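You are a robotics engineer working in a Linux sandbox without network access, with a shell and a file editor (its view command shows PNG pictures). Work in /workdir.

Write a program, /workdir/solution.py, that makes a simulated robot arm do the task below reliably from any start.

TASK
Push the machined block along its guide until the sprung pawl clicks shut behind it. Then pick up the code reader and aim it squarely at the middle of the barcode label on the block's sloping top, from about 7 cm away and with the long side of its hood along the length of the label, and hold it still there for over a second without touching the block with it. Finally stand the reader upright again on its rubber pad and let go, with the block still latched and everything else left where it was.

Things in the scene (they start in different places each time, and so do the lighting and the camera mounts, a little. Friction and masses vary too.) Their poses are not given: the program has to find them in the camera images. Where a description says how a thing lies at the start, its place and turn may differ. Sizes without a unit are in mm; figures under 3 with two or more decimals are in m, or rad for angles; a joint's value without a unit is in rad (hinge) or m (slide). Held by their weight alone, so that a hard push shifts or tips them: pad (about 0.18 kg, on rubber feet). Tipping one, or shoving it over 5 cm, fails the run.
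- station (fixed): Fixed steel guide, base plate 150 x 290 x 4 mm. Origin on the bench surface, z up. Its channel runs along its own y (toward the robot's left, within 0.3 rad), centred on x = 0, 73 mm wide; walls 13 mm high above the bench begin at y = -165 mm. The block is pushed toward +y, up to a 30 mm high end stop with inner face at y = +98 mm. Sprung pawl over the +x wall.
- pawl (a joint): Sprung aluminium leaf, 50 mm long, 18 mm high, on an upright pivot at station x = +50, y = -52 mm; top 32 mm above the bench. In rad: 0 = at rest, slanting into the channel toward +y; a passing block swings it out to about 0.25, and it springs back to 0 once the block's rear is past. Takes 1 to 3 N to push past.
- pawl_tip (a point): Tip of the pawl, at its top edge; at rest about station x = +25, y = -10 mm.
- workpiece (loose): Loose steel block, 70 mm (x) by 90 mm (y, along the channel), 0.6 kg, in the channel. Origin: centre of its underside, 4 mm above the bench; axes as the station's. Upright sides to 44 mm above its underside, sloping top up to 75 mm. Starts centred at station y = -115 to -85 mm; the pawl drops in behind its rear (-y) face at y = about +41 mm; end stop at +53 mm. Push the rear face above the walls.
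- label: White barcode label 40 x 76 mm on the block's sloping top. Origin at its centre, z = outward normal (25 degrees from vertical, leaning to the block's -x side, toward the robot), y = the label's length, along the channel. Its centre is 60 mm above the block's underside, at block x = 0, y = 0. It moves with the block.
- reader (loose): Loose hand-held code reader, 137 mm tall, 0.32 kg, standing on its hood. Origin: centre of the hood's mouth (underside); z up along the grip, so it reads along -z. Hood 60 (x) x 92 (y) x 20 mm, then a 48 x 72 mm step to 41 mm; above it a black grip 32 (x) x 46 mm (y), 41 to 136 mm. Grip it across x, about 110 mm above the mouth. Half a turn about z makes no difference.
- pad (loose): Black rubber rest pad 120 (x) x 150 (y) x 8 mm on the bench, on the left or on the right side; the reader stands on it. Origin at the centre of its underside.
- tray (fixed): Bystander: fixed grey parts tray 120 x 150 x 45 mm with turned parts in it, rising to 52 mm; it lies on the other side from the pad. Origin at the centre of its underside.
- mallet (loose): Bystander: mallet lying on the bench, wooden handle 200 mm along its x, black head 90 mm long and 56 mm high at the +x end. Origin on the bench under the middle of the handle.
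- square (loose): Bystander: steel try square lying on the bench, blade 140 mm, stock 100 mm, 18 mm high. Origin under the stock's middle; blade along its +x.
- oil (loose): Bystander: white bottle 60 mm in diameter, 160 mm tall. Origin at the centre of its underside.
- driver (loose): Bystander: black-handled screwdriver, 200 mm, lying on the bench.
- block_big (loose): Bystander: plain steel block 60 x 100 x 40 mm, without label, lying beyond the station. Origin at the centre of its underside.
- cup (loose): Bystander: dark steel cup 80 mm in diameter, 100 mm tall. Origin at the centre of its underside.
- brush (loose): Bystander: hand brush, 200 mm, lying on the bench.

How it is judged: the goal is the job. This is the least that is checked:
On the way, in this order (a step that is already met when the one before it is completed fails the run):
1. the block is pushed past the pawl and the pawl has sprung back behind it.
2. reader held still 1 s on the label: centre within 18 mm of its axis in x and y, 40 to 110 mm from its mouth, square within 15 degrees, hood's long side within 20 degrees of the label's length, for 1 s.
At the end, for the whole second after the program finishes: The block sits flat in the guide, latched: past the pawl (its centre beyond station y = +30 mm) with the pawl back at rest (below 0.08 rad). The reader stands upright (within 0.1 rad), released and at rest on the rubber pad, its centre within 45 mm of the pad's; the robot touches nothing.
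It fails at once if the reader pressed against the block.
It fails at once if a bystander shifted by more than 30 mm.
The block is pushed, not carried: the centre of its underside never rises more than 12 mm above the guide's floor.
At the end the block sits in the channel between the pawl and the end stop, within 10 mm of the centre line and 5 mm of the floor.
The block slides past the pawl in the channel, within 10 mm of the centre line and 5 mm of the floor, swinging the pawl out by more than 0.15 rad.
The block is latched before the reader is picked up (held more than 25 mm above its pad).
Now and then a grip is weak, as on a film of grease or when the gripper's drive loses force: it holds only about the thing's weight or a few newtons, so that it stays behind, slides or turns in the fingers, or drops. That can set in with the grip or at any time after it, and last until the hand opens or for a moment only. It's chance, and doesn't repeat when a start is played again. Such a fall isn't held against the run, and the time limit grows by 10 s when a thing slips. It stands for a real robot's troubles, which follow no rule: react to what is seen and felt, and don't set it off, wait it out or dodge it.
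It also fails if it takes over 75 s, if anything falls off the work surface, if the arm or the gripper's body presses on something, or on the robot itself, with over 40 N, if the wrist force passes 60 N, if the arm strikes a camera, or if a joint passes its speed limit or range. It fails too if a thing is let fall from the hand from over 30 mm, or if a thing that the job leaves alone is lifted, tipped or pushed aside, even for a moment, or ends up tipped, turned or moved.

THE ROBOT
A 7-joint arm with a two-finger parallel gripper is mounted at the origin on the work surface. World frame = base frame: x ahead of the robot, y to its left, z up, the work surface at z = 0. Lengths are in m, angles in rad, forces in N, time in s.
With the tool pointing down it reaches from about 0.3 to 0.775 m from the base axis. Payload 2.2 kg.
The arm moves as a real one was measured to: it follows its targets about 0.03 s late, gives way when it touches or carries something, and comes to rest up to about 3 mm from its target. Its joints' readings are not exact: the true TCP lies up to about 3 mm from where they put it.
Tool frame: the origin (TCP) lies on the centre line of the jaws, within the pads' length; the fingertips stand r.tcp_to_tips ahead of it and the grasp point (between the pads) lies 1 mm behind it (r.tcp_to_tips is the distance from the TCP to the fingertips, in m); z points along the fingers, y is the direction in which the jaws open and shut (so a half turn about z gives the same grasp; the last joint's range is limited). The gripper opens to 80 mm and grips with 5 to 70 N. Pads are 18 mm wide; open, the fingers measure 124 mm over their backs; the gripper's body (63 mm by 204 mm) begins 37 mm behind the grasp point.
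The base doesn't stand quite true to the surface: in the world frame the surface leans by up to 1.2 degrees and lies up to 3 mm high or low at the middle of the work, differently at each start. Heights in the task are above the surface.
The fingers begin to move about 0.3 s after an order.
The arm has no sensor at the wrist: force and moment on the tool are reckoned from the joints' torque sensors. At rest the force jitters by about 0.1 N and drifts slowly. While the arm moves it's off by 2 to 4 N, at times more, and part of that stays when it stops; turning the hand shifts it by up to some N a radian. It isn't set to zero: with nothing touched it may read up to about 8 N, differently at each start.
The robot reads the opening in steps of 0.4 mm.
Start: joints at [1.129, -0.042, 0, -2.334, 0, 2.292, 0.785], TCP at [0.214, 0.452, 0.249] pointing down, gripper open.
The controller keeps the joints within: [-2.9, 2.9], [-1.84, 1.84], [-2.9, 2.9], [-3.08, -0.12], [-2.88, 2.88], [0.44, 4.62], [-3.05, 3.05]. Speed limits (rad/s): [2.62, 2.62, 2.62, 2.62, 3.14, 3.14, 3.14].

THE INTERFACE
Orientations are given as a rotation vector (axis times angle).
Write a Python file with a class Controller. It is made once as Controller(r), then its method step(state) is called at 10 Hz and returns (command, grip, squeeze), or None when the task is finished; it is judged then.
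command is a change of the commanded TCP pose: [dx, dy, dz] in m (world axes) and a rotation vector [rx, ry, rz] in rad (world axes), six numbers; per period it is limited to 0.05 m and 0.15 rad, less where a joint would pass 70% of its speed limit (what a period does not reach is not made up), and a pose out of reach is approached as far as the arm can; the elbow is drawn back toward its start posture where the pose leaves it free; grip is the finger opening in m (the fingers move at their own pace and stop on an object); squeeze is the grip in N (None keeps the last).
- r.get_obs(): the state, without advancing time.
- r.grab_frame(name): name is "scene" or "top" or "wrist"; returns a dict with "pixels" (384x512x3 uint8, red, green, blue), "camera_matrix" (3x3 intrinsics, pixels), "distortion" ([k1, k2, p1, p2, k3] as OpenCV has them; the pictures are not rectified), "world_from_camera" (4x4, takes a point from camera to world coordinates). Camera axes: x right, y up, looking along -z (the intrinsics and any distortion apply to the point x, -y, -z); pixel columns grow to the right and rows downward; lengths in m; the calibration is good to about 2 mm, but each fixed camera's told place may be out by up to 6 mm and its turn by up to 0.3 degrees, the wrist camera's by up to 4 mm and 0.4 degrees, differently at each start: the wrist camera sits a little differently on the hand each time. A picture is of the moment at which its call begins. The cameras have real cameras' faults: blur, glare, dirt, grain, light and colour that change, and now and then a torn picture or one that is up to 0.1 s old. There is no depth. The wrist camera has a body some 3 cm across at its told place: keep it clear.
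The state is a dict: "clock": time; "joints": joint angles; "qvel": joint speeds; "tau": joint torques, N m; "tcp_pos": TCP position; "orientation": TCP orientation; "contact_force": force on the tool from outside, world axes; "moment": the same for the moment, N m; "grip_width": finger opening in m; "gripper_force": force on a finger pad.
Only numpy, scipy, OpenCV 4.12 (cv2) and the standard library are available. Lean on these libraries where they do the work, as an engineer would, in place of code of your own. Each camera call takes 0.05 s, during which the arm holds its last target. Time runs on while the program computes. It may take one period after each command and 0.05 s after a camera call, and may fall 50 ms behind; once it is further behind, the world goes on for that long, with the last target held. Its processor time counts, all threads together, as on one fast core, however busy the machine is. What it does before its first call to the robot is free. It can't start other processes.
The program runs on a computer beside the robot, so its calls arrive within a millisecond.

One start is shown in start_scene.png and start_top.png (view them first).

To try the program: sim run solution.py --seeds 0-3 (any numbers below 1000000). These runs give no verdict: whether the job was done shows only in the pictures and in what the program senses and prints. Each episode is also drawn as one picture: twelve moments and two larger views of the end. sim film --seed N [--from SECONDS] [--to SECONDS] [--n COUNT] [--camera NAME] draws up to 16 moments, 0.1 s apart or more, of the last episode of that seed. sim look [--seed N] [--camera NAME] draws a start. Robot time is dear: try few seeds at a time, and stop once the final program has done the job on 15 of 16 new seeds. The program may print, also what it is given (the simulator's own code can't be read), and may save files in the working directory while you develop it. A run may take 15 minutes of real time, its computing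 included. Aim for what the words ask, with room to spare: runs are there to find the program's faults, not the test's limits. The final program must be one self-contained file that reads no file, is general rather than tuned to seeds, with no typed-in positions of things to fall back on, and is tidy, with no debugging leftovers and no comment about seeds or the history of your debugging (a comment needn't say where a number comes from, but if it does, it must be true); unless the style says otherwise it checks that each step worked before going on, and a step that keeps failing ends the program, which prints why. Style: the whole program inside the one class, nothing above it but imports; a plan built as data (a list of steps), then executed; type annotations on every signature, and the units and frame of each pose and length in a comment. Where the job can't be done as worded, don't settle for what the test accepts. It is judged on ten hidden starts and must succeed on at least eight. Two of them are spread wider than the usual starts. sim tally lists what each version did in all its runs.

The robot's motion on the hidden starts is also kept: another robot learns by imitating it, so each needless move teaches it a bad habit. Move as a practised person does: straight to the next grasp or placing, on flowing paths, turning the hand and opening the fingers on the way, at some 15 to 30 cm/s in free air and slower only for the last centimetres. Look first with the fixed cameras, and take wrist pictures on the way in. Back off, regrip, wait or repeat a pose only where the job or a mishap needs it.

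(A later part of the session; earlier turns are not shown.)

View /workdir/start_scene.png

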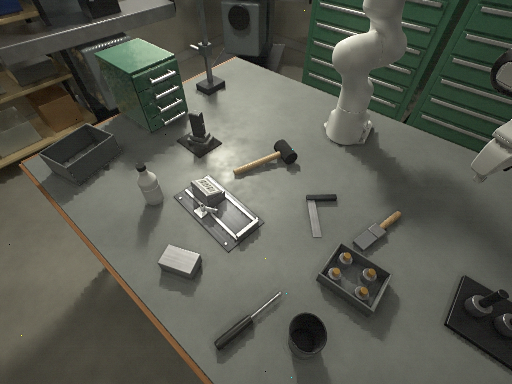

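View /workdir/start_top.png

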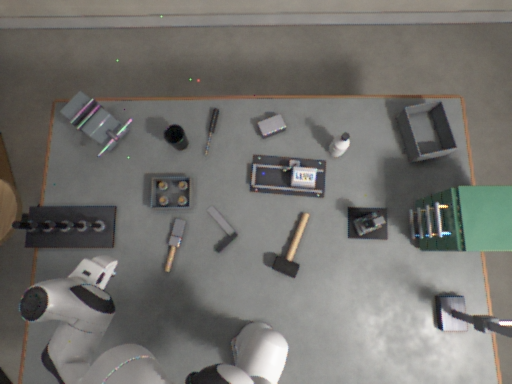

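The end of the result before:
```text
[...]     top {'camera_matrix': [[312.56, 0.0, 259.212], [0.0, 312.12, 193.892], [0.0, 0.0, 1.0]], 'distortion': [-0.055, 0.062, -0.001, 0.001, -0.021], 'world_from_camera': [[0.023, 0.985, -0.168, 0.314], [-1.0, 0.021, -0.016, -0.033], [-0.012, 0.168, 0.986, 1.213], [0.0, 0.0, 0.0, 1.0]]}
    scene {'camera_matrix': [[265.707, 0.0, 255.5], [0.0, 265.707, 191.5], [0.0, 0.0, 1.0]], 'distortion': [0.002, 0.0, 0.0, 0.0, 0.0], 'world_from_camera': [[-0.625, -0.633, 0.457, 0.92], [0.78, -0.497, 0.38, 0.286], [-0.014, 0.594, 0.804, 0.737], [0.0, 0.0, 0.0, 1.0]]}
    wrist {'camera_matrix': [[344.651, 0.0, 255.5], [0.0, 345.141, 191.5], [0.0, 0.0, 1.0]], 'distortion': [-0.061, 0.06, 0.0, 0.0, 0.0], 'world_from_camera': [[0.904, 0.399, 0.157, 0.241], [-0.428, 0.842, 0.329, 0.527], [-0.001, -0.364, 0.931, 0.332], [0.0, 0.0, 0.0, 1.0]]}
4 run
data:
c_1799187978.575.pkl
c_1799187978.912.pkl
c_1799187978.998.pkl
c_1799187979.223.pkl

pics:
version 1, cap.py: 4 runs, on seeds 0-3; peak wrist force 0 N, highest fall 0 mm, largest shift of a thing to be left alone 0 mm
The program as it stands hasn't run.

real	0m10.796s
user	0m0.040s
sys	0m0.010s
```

```bash
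cd /workdir; mv data/c_1799187979.223.pkl data/s0.pkl; mv data/c_1799187978.998.pkl data/s1.pkl; mv data/c_1799187978.575.pkl data/s2.pkl; mv data/c_1799187978.912.pkl data/s3.pkl
time sim look --seed 4 --camera top; sim look --seed 5; ls -R . | head -40
cat > v.py <<'E'
import pickle,cv2,numpy as np
rows=[]
for i in range(4):
    d=pickle.load(open(f'data/s{i}.pkl','rb'))
    rows.append(np.hstack([cv2.resize(d['top'][0]['pixels'][90:300,100:440],None,fx=2.5,fy=2.5,interpolation=cv2.INTER_CUBIC),cv2.resize(d['scene'][0]['pixels'][90:300,100:440],None,fx=2.5,fy=2.5,interpolation=cv2.INTER_CUBIC)]))
cv2.imwrite('v.png',np.vstack(rows)[...,::-1])
E
python3 v.py
```

View /workdir/v.png

```text
picture: /workdir/pics/look_1.png
picture: /workdir/pics/look_2.png
.:
cap.py
data
pics
start_scene.png
start_top.png

./data:
s0.pkl
s1.pkl
s2.pkl
s3.pkl

./pics:
look_1.png
look_2.png

real	0m3.485s
user	0m0.040s
sys	0m0.008s
```

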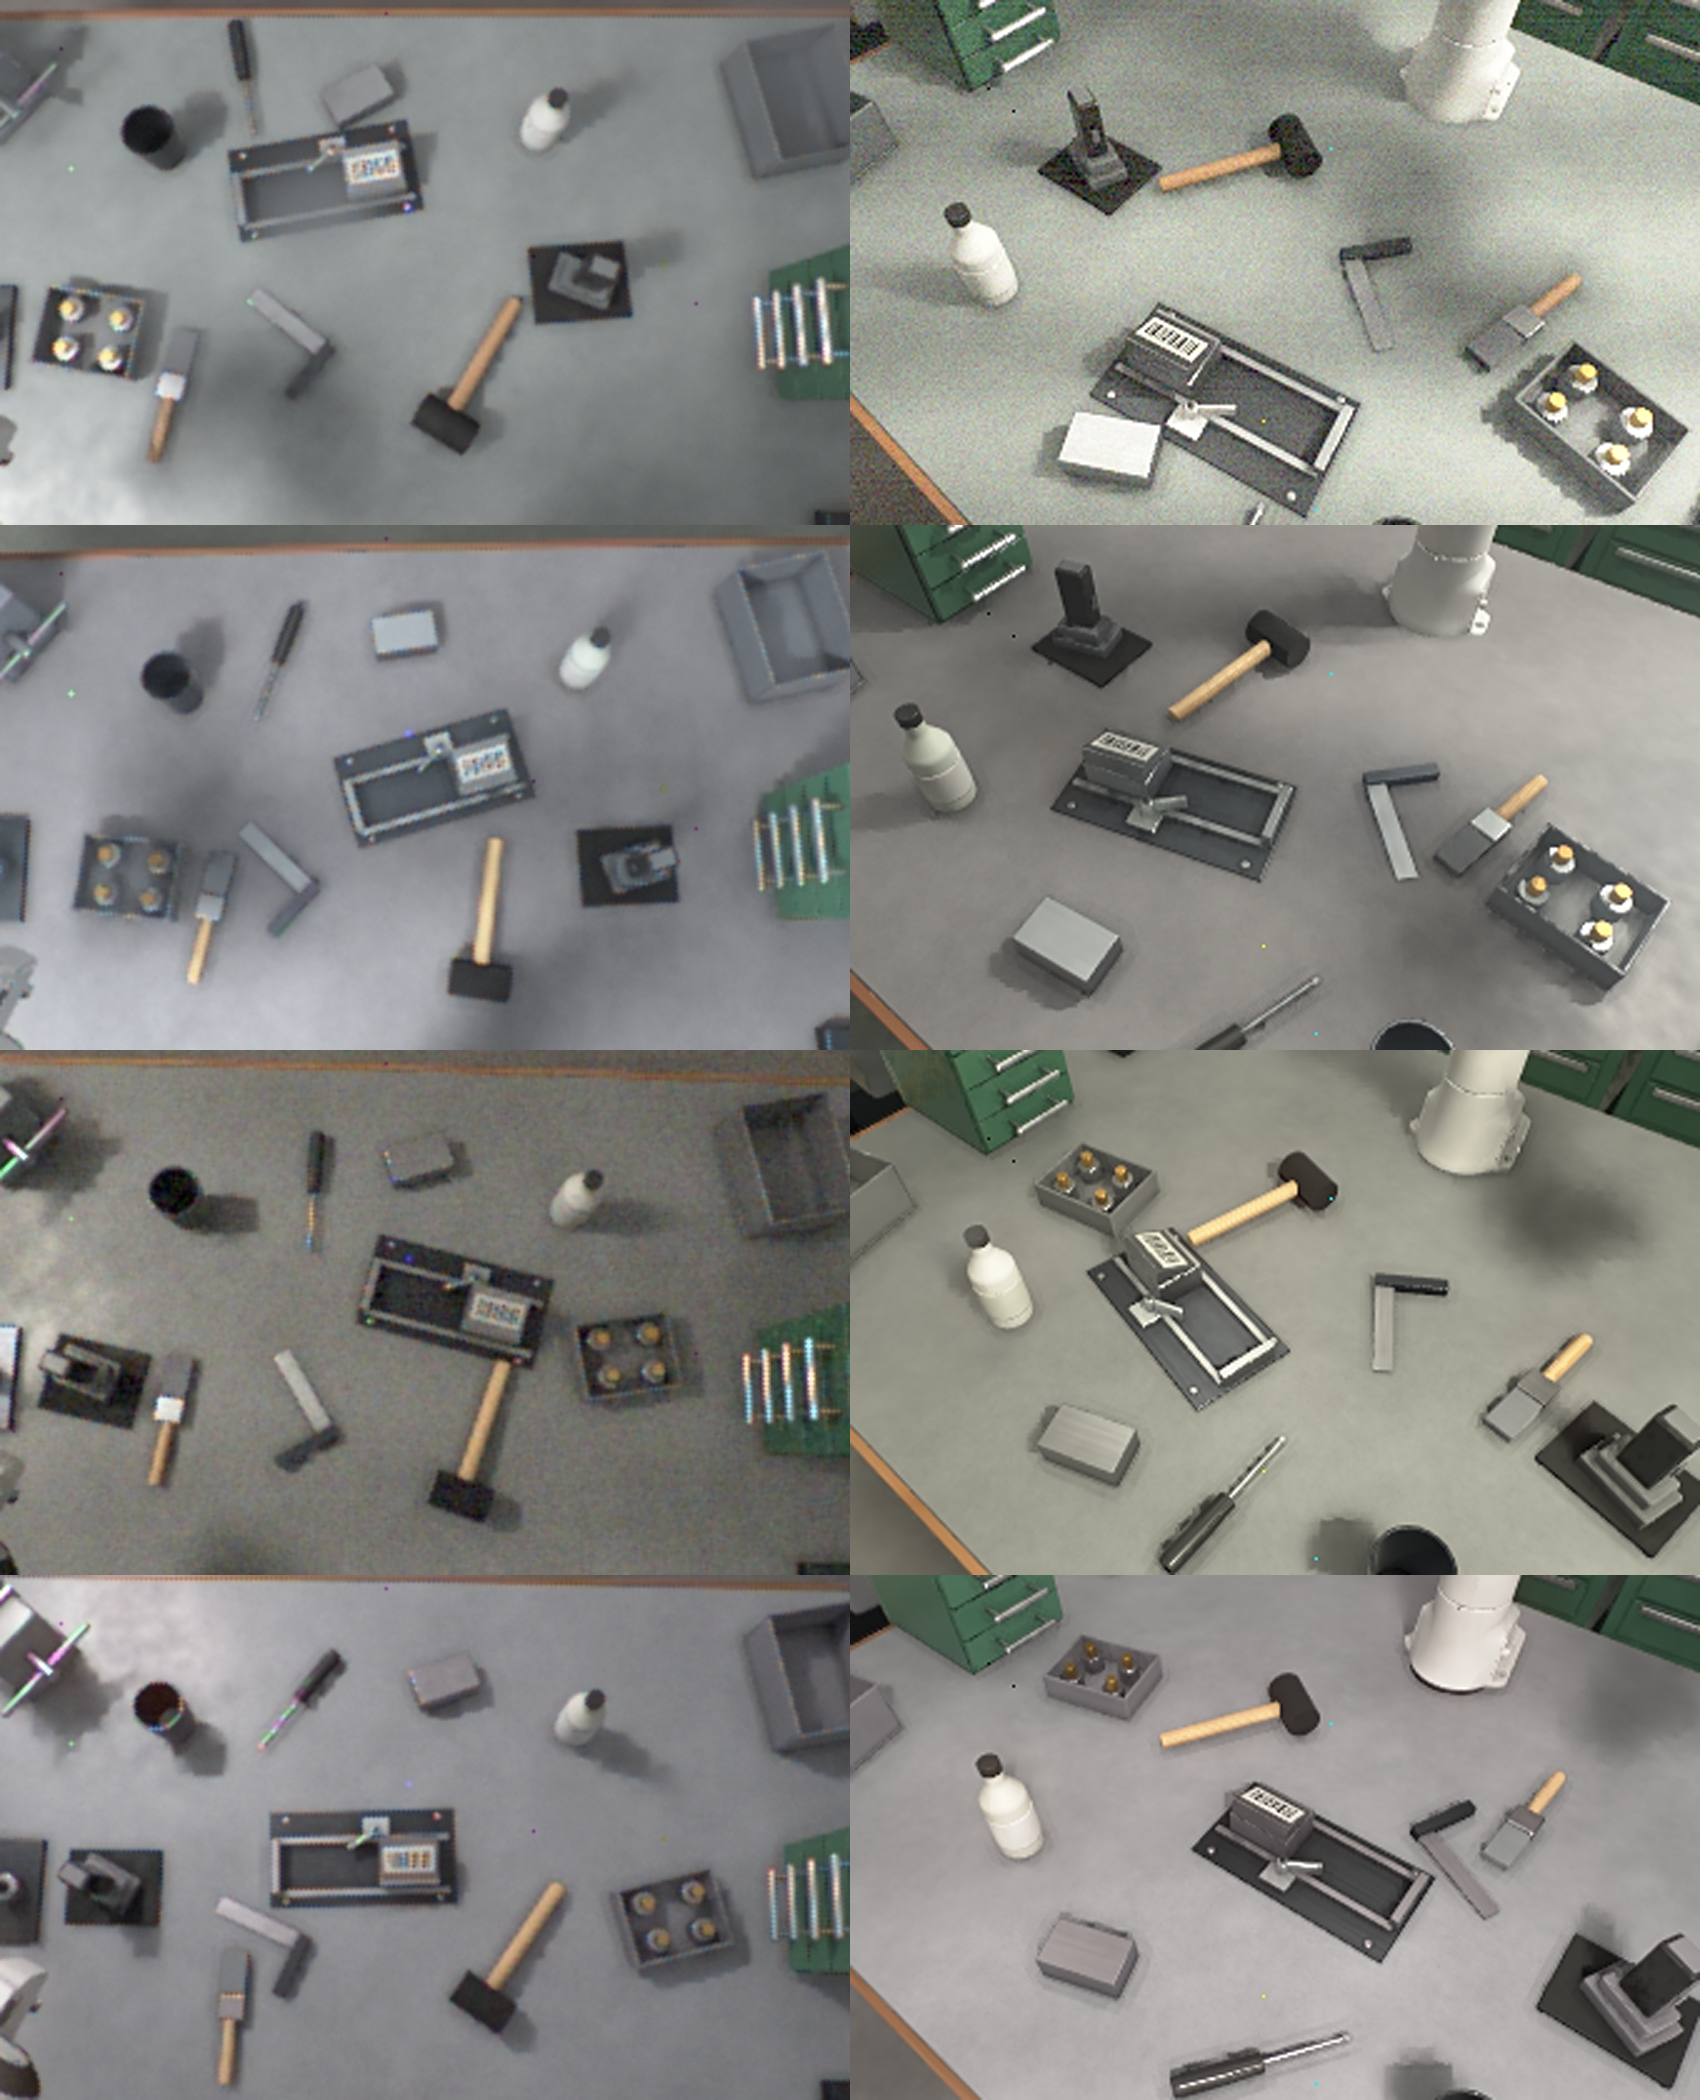

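```bash
cd /workdir; mkdir -p looks; for s in $(seq 4 39); do p=$(sim look --seed $s --camera top | awk '{print $2}'); mv $p looks/top_$s.png; done
python3 -c "
import cv2,numpy as np
ims=[cv2.imread(f'looks/top_{s}.png') for s in range(4,40)]
print(ims[0].shape)
ims=[i[80:310,70:450] for i in ims]
cv2.imwrite('v.png',np.vstack([np.hstack(ims[i*5:i*5+5]) for i in range(7)]))"
```

View /workdir/v.png

```text
(384, 512, 3)
```

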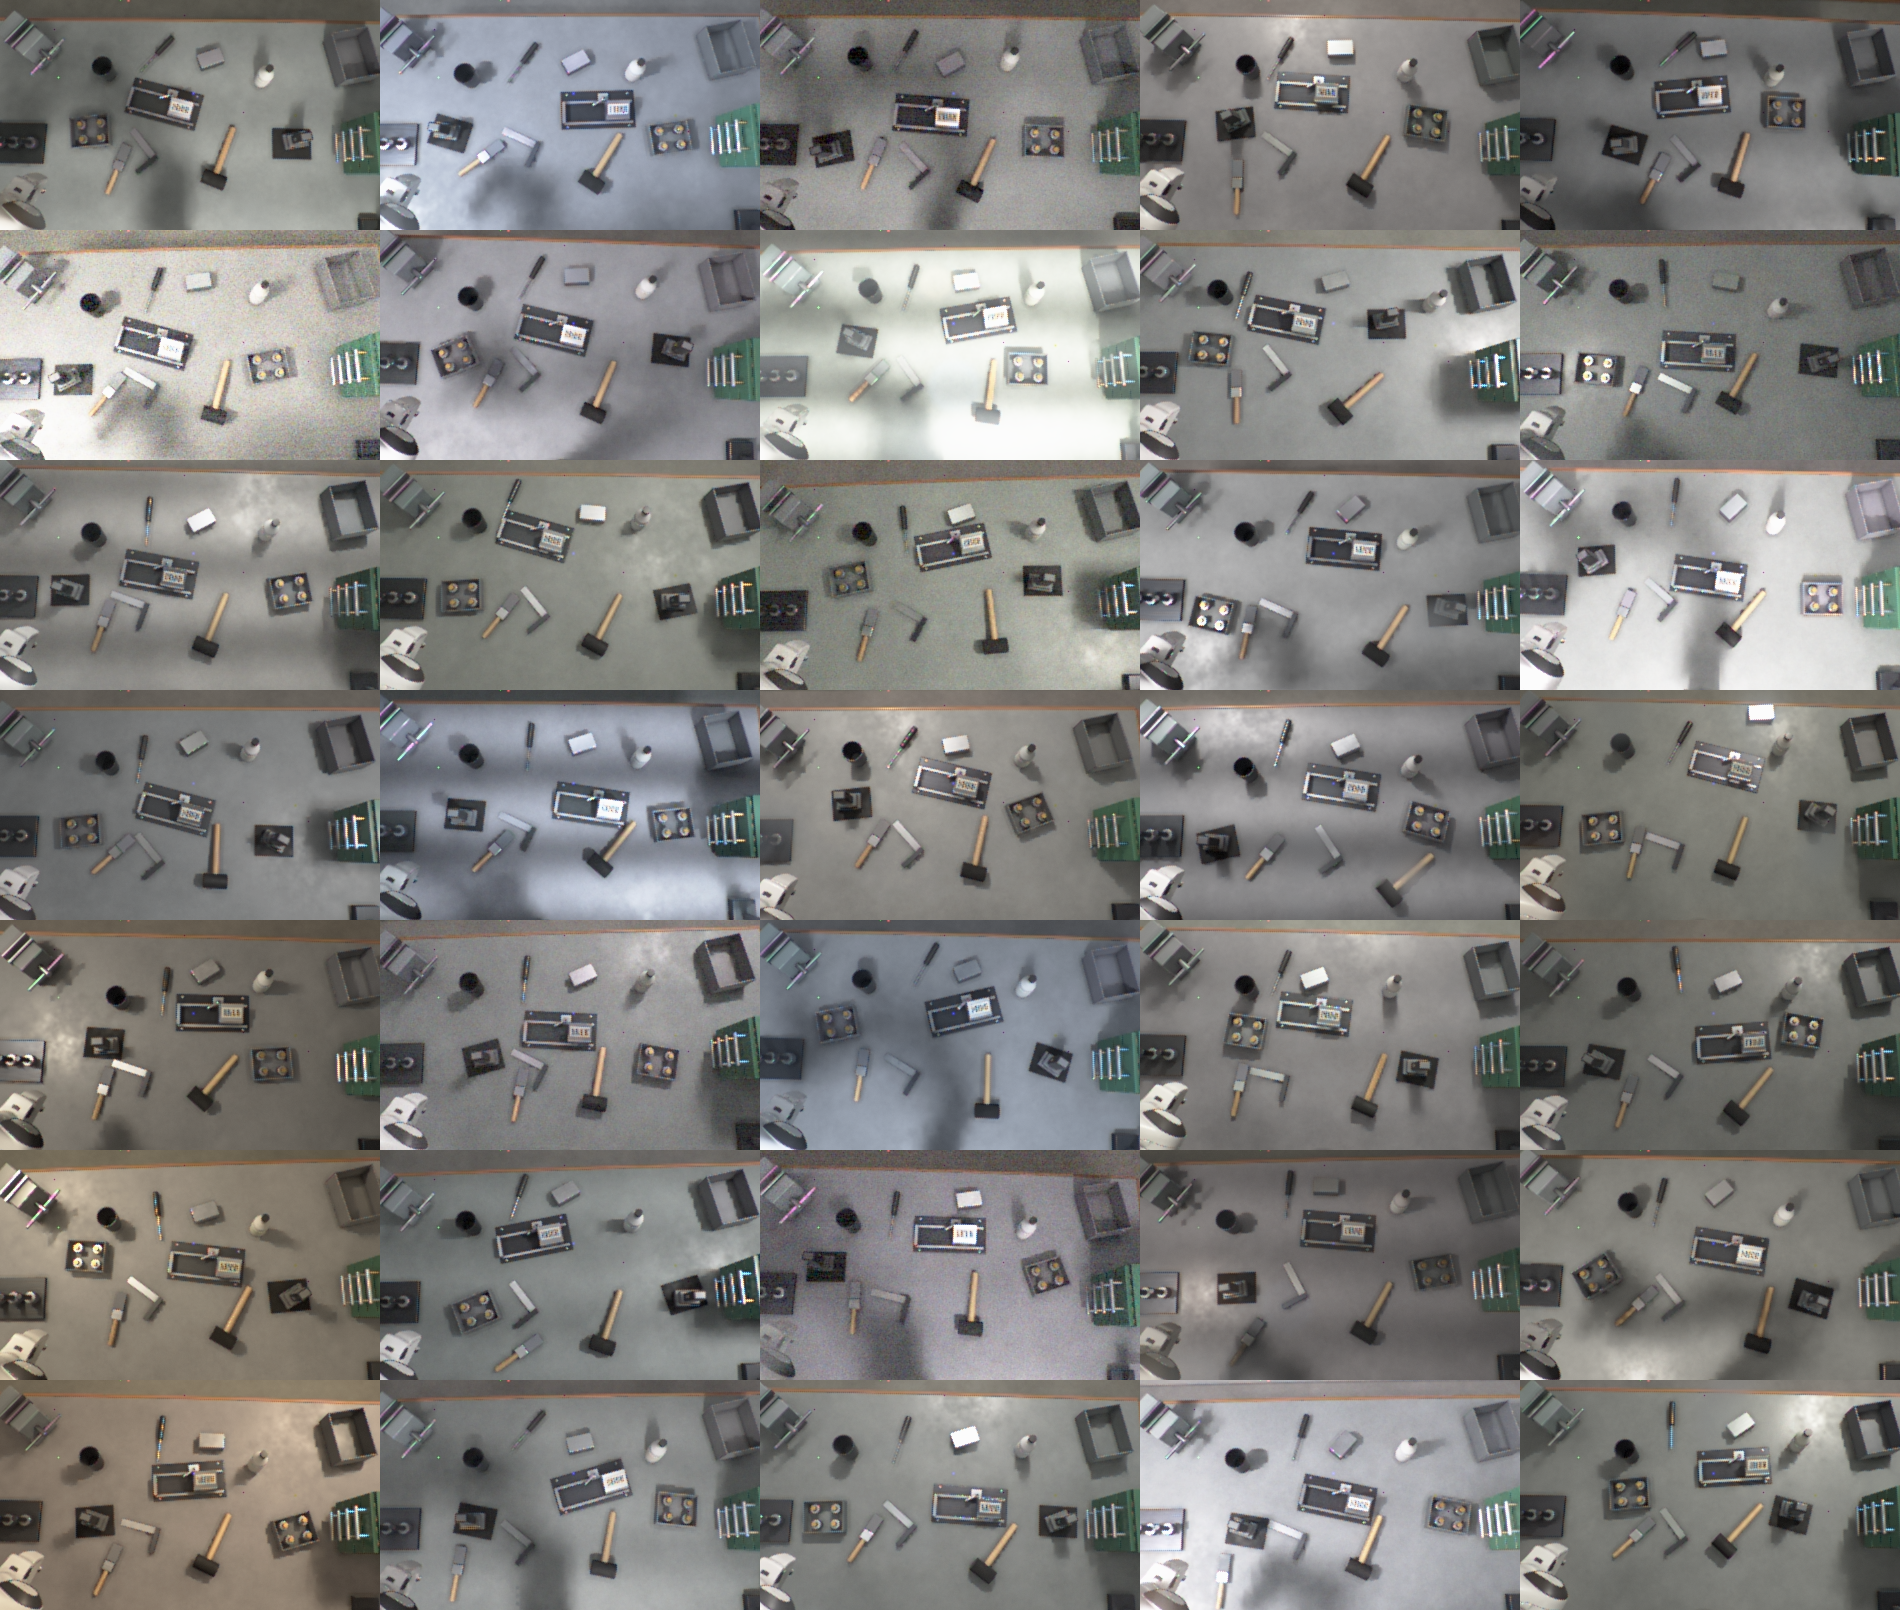

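```bash
cd /workdir; cat > vis0.py <<'E'
import numpy as np, cv2
def project(f,P):
    T=f['world_from_camera'];c=(P-T[:3,3])@T[:3,:3]
    x=c[...,0]/-c[...,2];y=c[...,1]/c[...,2];k1,k2,p1,p2,k3=f['distortion'];r=np.minimum(x*x+y*y,1.5)
    g=1+r*(k1+r*(k2+r*k3));K=f['camera_matrix']
    return np.stack([K[0,0]*(x*g+2*p1*x*y+p2*(r+2*x*x))+K[0,2],K[1,1]*(y*g+p1*(r+2*y*y)+2*p2*x*y)+K[1,2]],-1)
C=.004
def coarse(f):
    xs=np.arange(.1,.9,C);ys=np.arange(-.7,.7,C)
    X,Y=np.meshgrid(xs,ys,indexing='ij')
    uv=project(f,np.stack([X,Y,X*0+.006],-1)).astype('f4')
    g=np.log(cv2.cvtColor(f['pixels'],cv2.COLOR_RGB2GRAY).astype('f4')+15)
    m=cv2.remap(g,uv,None,cv2.INTER_LINEAR)
    out=[]
    for rects,n,lim in (([(0,-.0275,.09,.16,1),(0,-.0275,.075,.145,0),(.042,-.03,.005,.135,1),(-.042,-.03,.005,.135,1),(0,.104,.047,.006,1),(.005,-.1,.035,.045,1)],46,.45),([(0,0,.076,.091,1),(0,0,.06,.075,0),(0,0,.03,.046,.35)],31,.6)):
        best=(-1,)
        a=np.arange(-n,n+1)*C;U,V=np.meshgrid(a,a,indexing='ij')
        for yaw in np.arange(-lim,lim+.01,.075):
            u=U*np.cos(yaw)+V*np.sin(yaw);v=-U*np.sin(yaw)+V*np.cos(yaw)
            t=np.full(U.shape,-1,'f4')
            for cx,cy,hx,hy,val in rects: t[(abs(u-cx)<hx)&(abs(v-cy)<hy)]=val
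            s=cv2.matchTemplate(m,t,cv2.TM_CCOEFF_NORMED,mask=(t>=0).astype('f4'))
            i,j=np.unravel_index(np.nanargmax(s),s.shape)
            if s[i,j]>best[0]:
                b=s[i,j]; s[max(i-20,0):i+20,max(j-25,0):j+25]=0
                best=(b,xs[i+n],ys[j+n],yaw,s.max())
        out.append(best)
    return out
E
cat > t.py <<'E'
from vis0 import *
import pickle,time
cv2.setNumThreads(1)
f=pickle.load(open('data/s1.pkl','rb'))['top'][0]
for s in range(4,40):
    f['pixels']=cv2.imread(f'looks/top_{s}.png')[...,::-1].copy();t=time.time()
    print(s,np.round(coarse(f),2).tolist(),round(time.time()-t,2))
E
python3 t.py
```

```text
4 [[0.65, 0.58, 0.11, -0.3, 0.34], [0.77, 0.41, -0.42, -0.0, 0.5]] 0.36
5 [[0.67, 0.54, -0.11, 0.0, 0.38], [0.73, 0.47, 0.44, -0.3, 0.44]] 0.35
6 [[0.58, 0.53, 0.08, -0.07, 0.38], [0.71, 0.41, 0.43, 0.15, 0.55]] 0.37
7 [[0.47, 0.62, 0.08, -0.07, 0.37], [0.68, 0.5, 0.34, 0.15, 0.51]] 0.37
8 [[0.63, 0.6, 0.07, 0.08, 0.29], [0.74, 0.42, 0.3, -0.3, 0.37]] 0.37
9 [[0.62, 0.54, 0.14, -0.3, 0.37], [0.7, 0.41, 0.42, -0.0, 0.56]] 0.36
10 [[0.59, 0.59, 0.06, -0.22, 0.37], [0.76, 0.5, -0.42, -0.15, 0.56]] 0.39
11 [[0.63, 0.62, -0.12, 0.15, 0.32], [0.82, 0.56, 0.34, -0.15, 0.46]] 0.37
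12 [[0.64, 0.64, 0.17, -0.22, 0.36], [0.77, 0.61, -0.26, -0.0, 0.52]] 0.37
13 [[0.55, 0.5, 0.05, -0.07, 0.33], [0.8, 0.46, -0.45, -0.15, 0.6]] 0.35
14 [[0.62, 0.54, 0.13, -0.22, 0.35], [0.73, 0.48, 0.44, -0.0, 0.63]] 0.38
15 [[0.63, 0.7, 0.14, -0.3, 0.26], [0.73, 0.42, -0.43, 0.15, 0.42]] 0.35
16 [[0.63, 0.63, -0.02, 0.23, 0.35], [0.78, 0.5, -0.39, -0.0, 0.45]] 0.35
17 [[0.65, 0.64, -0.06, -0.07, 0.33], [0.69, 0.39, -0.48, -0.0, 0.63]] 0.35
18 [[0.6, 0.52, 0.0, -0.15, 0.32], [0.71, 0.6, 0.42, 0.07, 0.55]] 0.39
19 [[0.61, 0.52, 0.06, -0.3, 0.36], [0.75, 0.39, -0.35, -0.08, 0.49]] 0.35
20 [[0.56, 0.53, -0.08, -0.15, 0.33], [0.72, 0.5, 0.38, -0.08, 0.55]] 0.38
21 [[0.43, 0.54, 0.34, 0.0, 0.32], [0.69, 0.55, 0.36, 0.07, 0.35]] 0.39
22 [[0.51, 0.6, -0.04, -0.15, 0.38], [0.63, 0.39, 0.41, 0.22, 0.42]] 0.37
23 [[0.42, 0.46, -0.46, -0.07, 0.3], [0.68, 0.48, -0.45, -0.15, 0.45]] 0.37
24 [[0.65, 0.62, -0.09, 0.0, 0.42], [0.79, 0.51, 0.31, -0.08, 0.65]] 0.38
25 [[0.61, 0.54, 0.04, -0.07, 0.32], [0.79, 0.45, 0.31, 0.22, 0.4]] 0.34
26 [[0.63, 0.61, -0.06, 0.23, 0.32], [0.75, 0.42, -0.42, -0.38, 0.36]] 0.33
27 [[0.57, 0.62, 0.06, -0.15, 0.39], [0.72, 0.39, -0.36, -0.23, 0.5]] 0.34
28 [[0.56, 0.49, -0.09, 0.08, 0.35], [0.72, 0.44, 0.39, -0.23, 0.35]] 0.33
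29 [[0.55, 0.53, -0.08, -0.15, 0.33], [0.72, 0.4, -0.41, 0.07, 0.41]] 0.31
30 [[0.64, 0.63, 0.14, 0.23, 0.32], [0.69, 0.65, 0.17, 0.15, 0.48]] 0.32
31 [[0.61, 0.65, 0.0, -0.07, 0.38], [0.78, 0.54, 0.46, -0.08, 0.58]] 0.37
32 [[0.61, 0.67, -0.03, -0.07, 0.38], [0.74, 0.45, 0.34, 0.07, 0.64]] 0.36
33 [[0.57, 0.58, -0.09, -0.15, 0.32], [0.72, 0.39, -0.42, -0.3, 0.47]] 0.36
34 [[0.61, 0.58, 0.0, 0.08, 0.39], [0.78, 0.44, 0.34, 0.07, 0.58]] 0.36
35 [[0.47, 0.55, -0.11, 0.23, 0.32], [0.76, 0.44, 0.34, -0.23, 0.47]] 0.36
36 [[0.59, 0.48, -0.08, -0.07, 0.32], [0.71, 0.42, -0.45, -0.08, 0.48]] 0.36
37 [[0.58, 0.51, -0.04, -0.22, 0.38], [0.71, 0.4, 0.3, -0.15, 0.61]] 0.36
38 [[0.52, 0.64, -0.12, 0.08, 0.37], [0.64, 0.45, -0.34, -0.3, 0.34]] 0.37
39 [[0.48, 0.55, -0.05, -0.15, 0.34], [0.8, 0.4, 0.35, 0.07, 0.46]] 0.4
```

```bash
cd /workdir; cat vis0.py > hov.py; cat >> hov.py <<'E'
import pickle,time
from scipy.spatial.transform import Rotation as Rot
class Controller:
    def __init__(s,r):
        s.r=r; s.log=[]; o=r.get_obs(); s.p=o['tcp_pos'].copy(); s.R=Rot.from_rotvec(o['orientation']); s.g=s.run(); s.w=.08; s.tr=[]
    def shot(s,n,tag=''):
        o=s.r.get_obs(); f=s.r.grab_frame(n); f['obs']=o; f['name']=n; f['tag']=tag; s.log.append(f); return f
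    def mv(s,p,yaw,T,shots=0):
        R=Rot.from_euler('z',yaw+np.pi/2)*Rot.from_euler('x',np.pi); n=int(T*10); t=np.linspace(0,1,n+1); u=np.diff(3*t*t-2*t**3)
        d=np.r_[np.array(p)-s.p,(R*s.R.inv()).as_rotvec()]
        for i,k in enumerate(u):
            s.p=s.p+d[:3]*k
            yield d*k
            if shots and i%shots==0: s.shot('wrist','mv')
        s.R=R
        for i in range(3): yield np.zeros(6)
    def run(s):
        st,pad=coarse(s.shot('top')); s.shot('scene')
        yield from s.mv([st[1],st[2]-.03,.25],st[3],2.5,3); s.shot('wrist','a')
        yield from s.mv([st[1]+.17*np.sin(st[3]),st[2]-.17,.14],st[3],1.2,2); s.shot('wrist','b')
        yield from s.mv([st[1],st[2]-.03,.14],st[3],1); s.shot('wrist','c')
        yield from s.mv([st[1],st[2]-.03,.24],st[3],.8)
        yield from s.mv([pad[1],pad[2],.24],pad[3],2.2,3); s.shot('wrist','d')
        yield from s.mv([pad[1],pad[2],.175],pad[3],.7); s.shot('wrist','e');s.shot('scene','f');s.shot('top','g')
        yield from s.mv([pad[1]-.08,pad[2],.175],pad[3]+.6,1); s.shot('wrist','h')
        pickle.dump((s.log,s.tr),open(f'data/h_{st[1]:.2f}_{pad[2]:.2f}.pkl','wb'))
    def step(s,o):
        s.tr.append((o,s.p.copy()))
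        c=next(s.g,None)
        return None if c is None else (c,s.w,None)
E
sim run hov.py --seeds 1-2; ls data
cat > v.py <<'E'
import pickle,cv2,numpy as np,glob
for k,fn in enumerate(sorted(glob.glob('data/h_*'))):
    log,tr=pickle.load(open(fn,'rb'))
    im=[cv2.resize(f['pixels'],None,fx=1.3,fy=1.3,interpolation=cv2.INTER_CUBIC) for f in log if len(f['tag'])==1 or f is log[8]]
    cv2.imwrite(f'v{k}.png',np.vstack([np.hstack(im[i*3:i*3+3]) for i in range(3)])[...,::-1])
for o,p in tr[:34]: print(round(o['clock'],2),(p-o['tcp_pos']).round(4),o['qvel'].round(2),o['contact_force'].round(1))
E
python3 v.py
```

View /workdir/v0.png

View /workdir/v1.png

```text
seed 1: ran (14.62 s, 0.17 s of it while the program computed)
  peaks (forces smoothed over 0.04 s; joint_speed as a share of its limit): {'wrist_N': 6.0, 'joint_speed': 0.48}
seed 2: ran (14.61 s, 0.16 s of it while the program computed)
  peaks (forces smoothed over 0.04 s; joint_speed as a share of its limit): {'wrist_N': 6.44, 'joint_speed': 0.41}
seed 1 drawn, picture: /workdir/pics/film_6_1.png
seed 2 drawn, picture: /workdir/pics/film_6_2.png
2 run
h_0.53_-0.38.pkl
h_0.56_-0.08.pkl
s0.pkl
s1.pkl
s2.pkl
s3.pkl
0.0 [0. 0. 0.] [ 0.  0.  0. -0.  0.  0.  0.] [-0.1 -0.  -1.9]
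0.36 [ 0.0009 -0.0022  0.0001] [-0.02 -0.01 -0.02 -0.01  0.    0.   -0.03] [-0.3  0.3 -1.7]
0.51 [ 0.0018 -0.0052  0.0007] [-0.07 -0.12 -0.08 -0.14  0.    0.   -0.17] [-1.1  1.4 -1.5]
0.61 [ 0.0023 -0.0065  0.0006] [-0.15 -0.25 -0.15 -0.28 -0.02  0.03 -0.32] [ 0.2  1.1 -2.6]
0.71 [ 0.0018 -0.0065  0.    ] [-0.2  -0.31 -0.19 -0.35 -0.03  0.04 -0.42] [ 0.2  1.2 -1.8]
0.86 [ 0.0039 -0.0086 -0.0003] [-0.12 -0.2  -0.16 -0.24 -0.08  0.   -0.33] [-2.2  2.2 -1.7]
0.96 [ 0.0049 -0.011   0.0008] [-0.34 -0.37 -0.33 -0.4  -0.11  0.04 -0.64] [-1.7  1.9 -1.5]
1.06 [ 0.0015 -0.0078  0.0002] [-0.4  -0.41 -0.36 -0.39 -0.13  0.02 -0.75] [ 0.4 -0.5 -0.9]
1.21 [ 0.0056 -0.0111 -0.0009] [-0.17 -0.16 -0.23 -0.19 -0.2   0.   -0.42] [-3.   3.9 -0.7]
1.31 [ 0.0068 -0.0143  0.001 ] [-0.54 -0.26 -0.51 -0.25 -0.22  0.   -0.92] [-2.1  2.7 -2. ]
1.41 [ 0.0017 -0.0076  0.0003] [-0.57 -0.27 -0.5  -0.18 -0.2   0.   -1.02] [ 1.2 -0.8 -2.5]
1.56 [ 0.0067 -0.0126 -0.0009] [-0.21  0.   -0.25 -0.02 -0.24 -0.01 -0.49] [-3.   3.8 -1.8]
1.66 [ 0.0086 -0.0158  0.0005] [-0.64  0.01 -0.58  0.05 -0.19 -0.   -1.13] [-1.8  2.5 -2.7]
1.76 [ 0.0044 -0.0057 -0.0004] [-0.6   0.09 -0.53  0.18 -0.08  0.   -1.19] [ 1.3 -2.3 -2.9]
1.91 [ 0.0086 -0.0125 -0.001 ] [-0.15  0.23 -0.23  0.21 -0.07  0.   -0.57] [-3.   4.9 -1.2]
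2.01 [ 0.0091 -0.0157  0.0001] [-0.55  0.47 -0.53  0.48  0.01  0.   -1.19] [-0.9  3.3 -2.5]
2.11 [ 0.0049 -0.0038 -0.0003] [-0.48  0.46 -0.42  0.5   0.26 -0.   -1.25] [ 0.2 -2.3 -2.6]
2.26 [ 0.0079 -0.0113 -0.0006] [-0.11  0.34 -0.14  0.34  0.16  0.   -0.58] [-3.6  4.8 -1.4]
2.36 [ 0.0076 -0.0135 -0.0004] [-0.5   0.7  -0.3   0.68  0.42 -0.03 -1.16] [-0.   2.2 -2.1]
2.46 [ 0.0048 -0.0023  0.0002] [-0.49  0.64 -0.14  0.64  0.49 -0.13 -1.08] [ 0.1 -2.5 -3.5]
2.61 [ 0.0057 -0.0087  0.    ] [-0.16  0.3   0.    0.34  0.22 -0.01 -0.45] [-1.9  3.4 -2.7]
2.71 [ 0.0051 -0.0097 -0.0009] [-0.54  0.59  0.01  0.63  0.38 -0.16 -0.79] [-0.   1.6 -0.6]
2.81 [ 0.0036 -0.      0.0002] [-0.51  0.48  0.12  0.52  0.33 -0.16 -0.62] [ 0.5 -2.1 -1.8]
2.96 [ 0.0028 -0.0044  0.0004] [-0.17  0.11  0.16  0.18  0.05 -0.02 -0.12] [-1.5  2.1 -3.7]
3.06 [ 0.0018 -0.005  -0.0008] [-0.38  0.22  0.16  0.28  0.09 -0.1  -0.25] [-0.4  0.7 -1.8]
3.16 [0.0006 0.0022 0.0001] [-0.3   0.09  0.21  0.11  0.03 -0.05 -0.11] [ 0.8 -1.3 -1.7]
3.31 [-0.0008 -0.0002  0.0006] [-0.07 -0.01  0.16  0.   -0.   -0.    0.07] [ 0.6 -1.  -1. ]
3.41 [-0.0012 -0.0023  0.0009] [-0.19 -0.01  0.18  0.   -0.06  0.    0.03] [ 1.5  0.  -1.3]
3.51 [-0.0006 -0.0002  0.0009] [-0.21 -0.02  0.18 -0.   -0.04 -0.   -0.  ] [ 1.1 -1.4 -1.3]
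3.66 [-0.0009 -0.0017 -0.0012] [-0.15  0.    0.14 -0.01 -0.03  0.   -0.  ] [ 1.2 -0.2 -0.8]
3.81 [-0.001  -0.0047 -0.0039] [-0.22  0.05  0.1  -0.07 -0.    0.12 -0.14] [0.6 1.4 0.6]
3.91 [-0.0006 -0.0047 -0.0048] [-0.36  0.15  0.1  -0.1   0.    0.23 -0.26] [ 0.5  1.3 -0.3]
4.06 [-0.0008 -0.0044 -0.0042] [-0.23  0.12  0.08 -0.05  0.07  0.17 -0.22] [ 1.7  0.9 -0.6]
4.16 [-0.0012 -0.0071 -0.0062] [-0.41  0.25  0.08 -0.08  0.12  0.29 -0.4 ] [ 0.2  0.9 -0.6]
```

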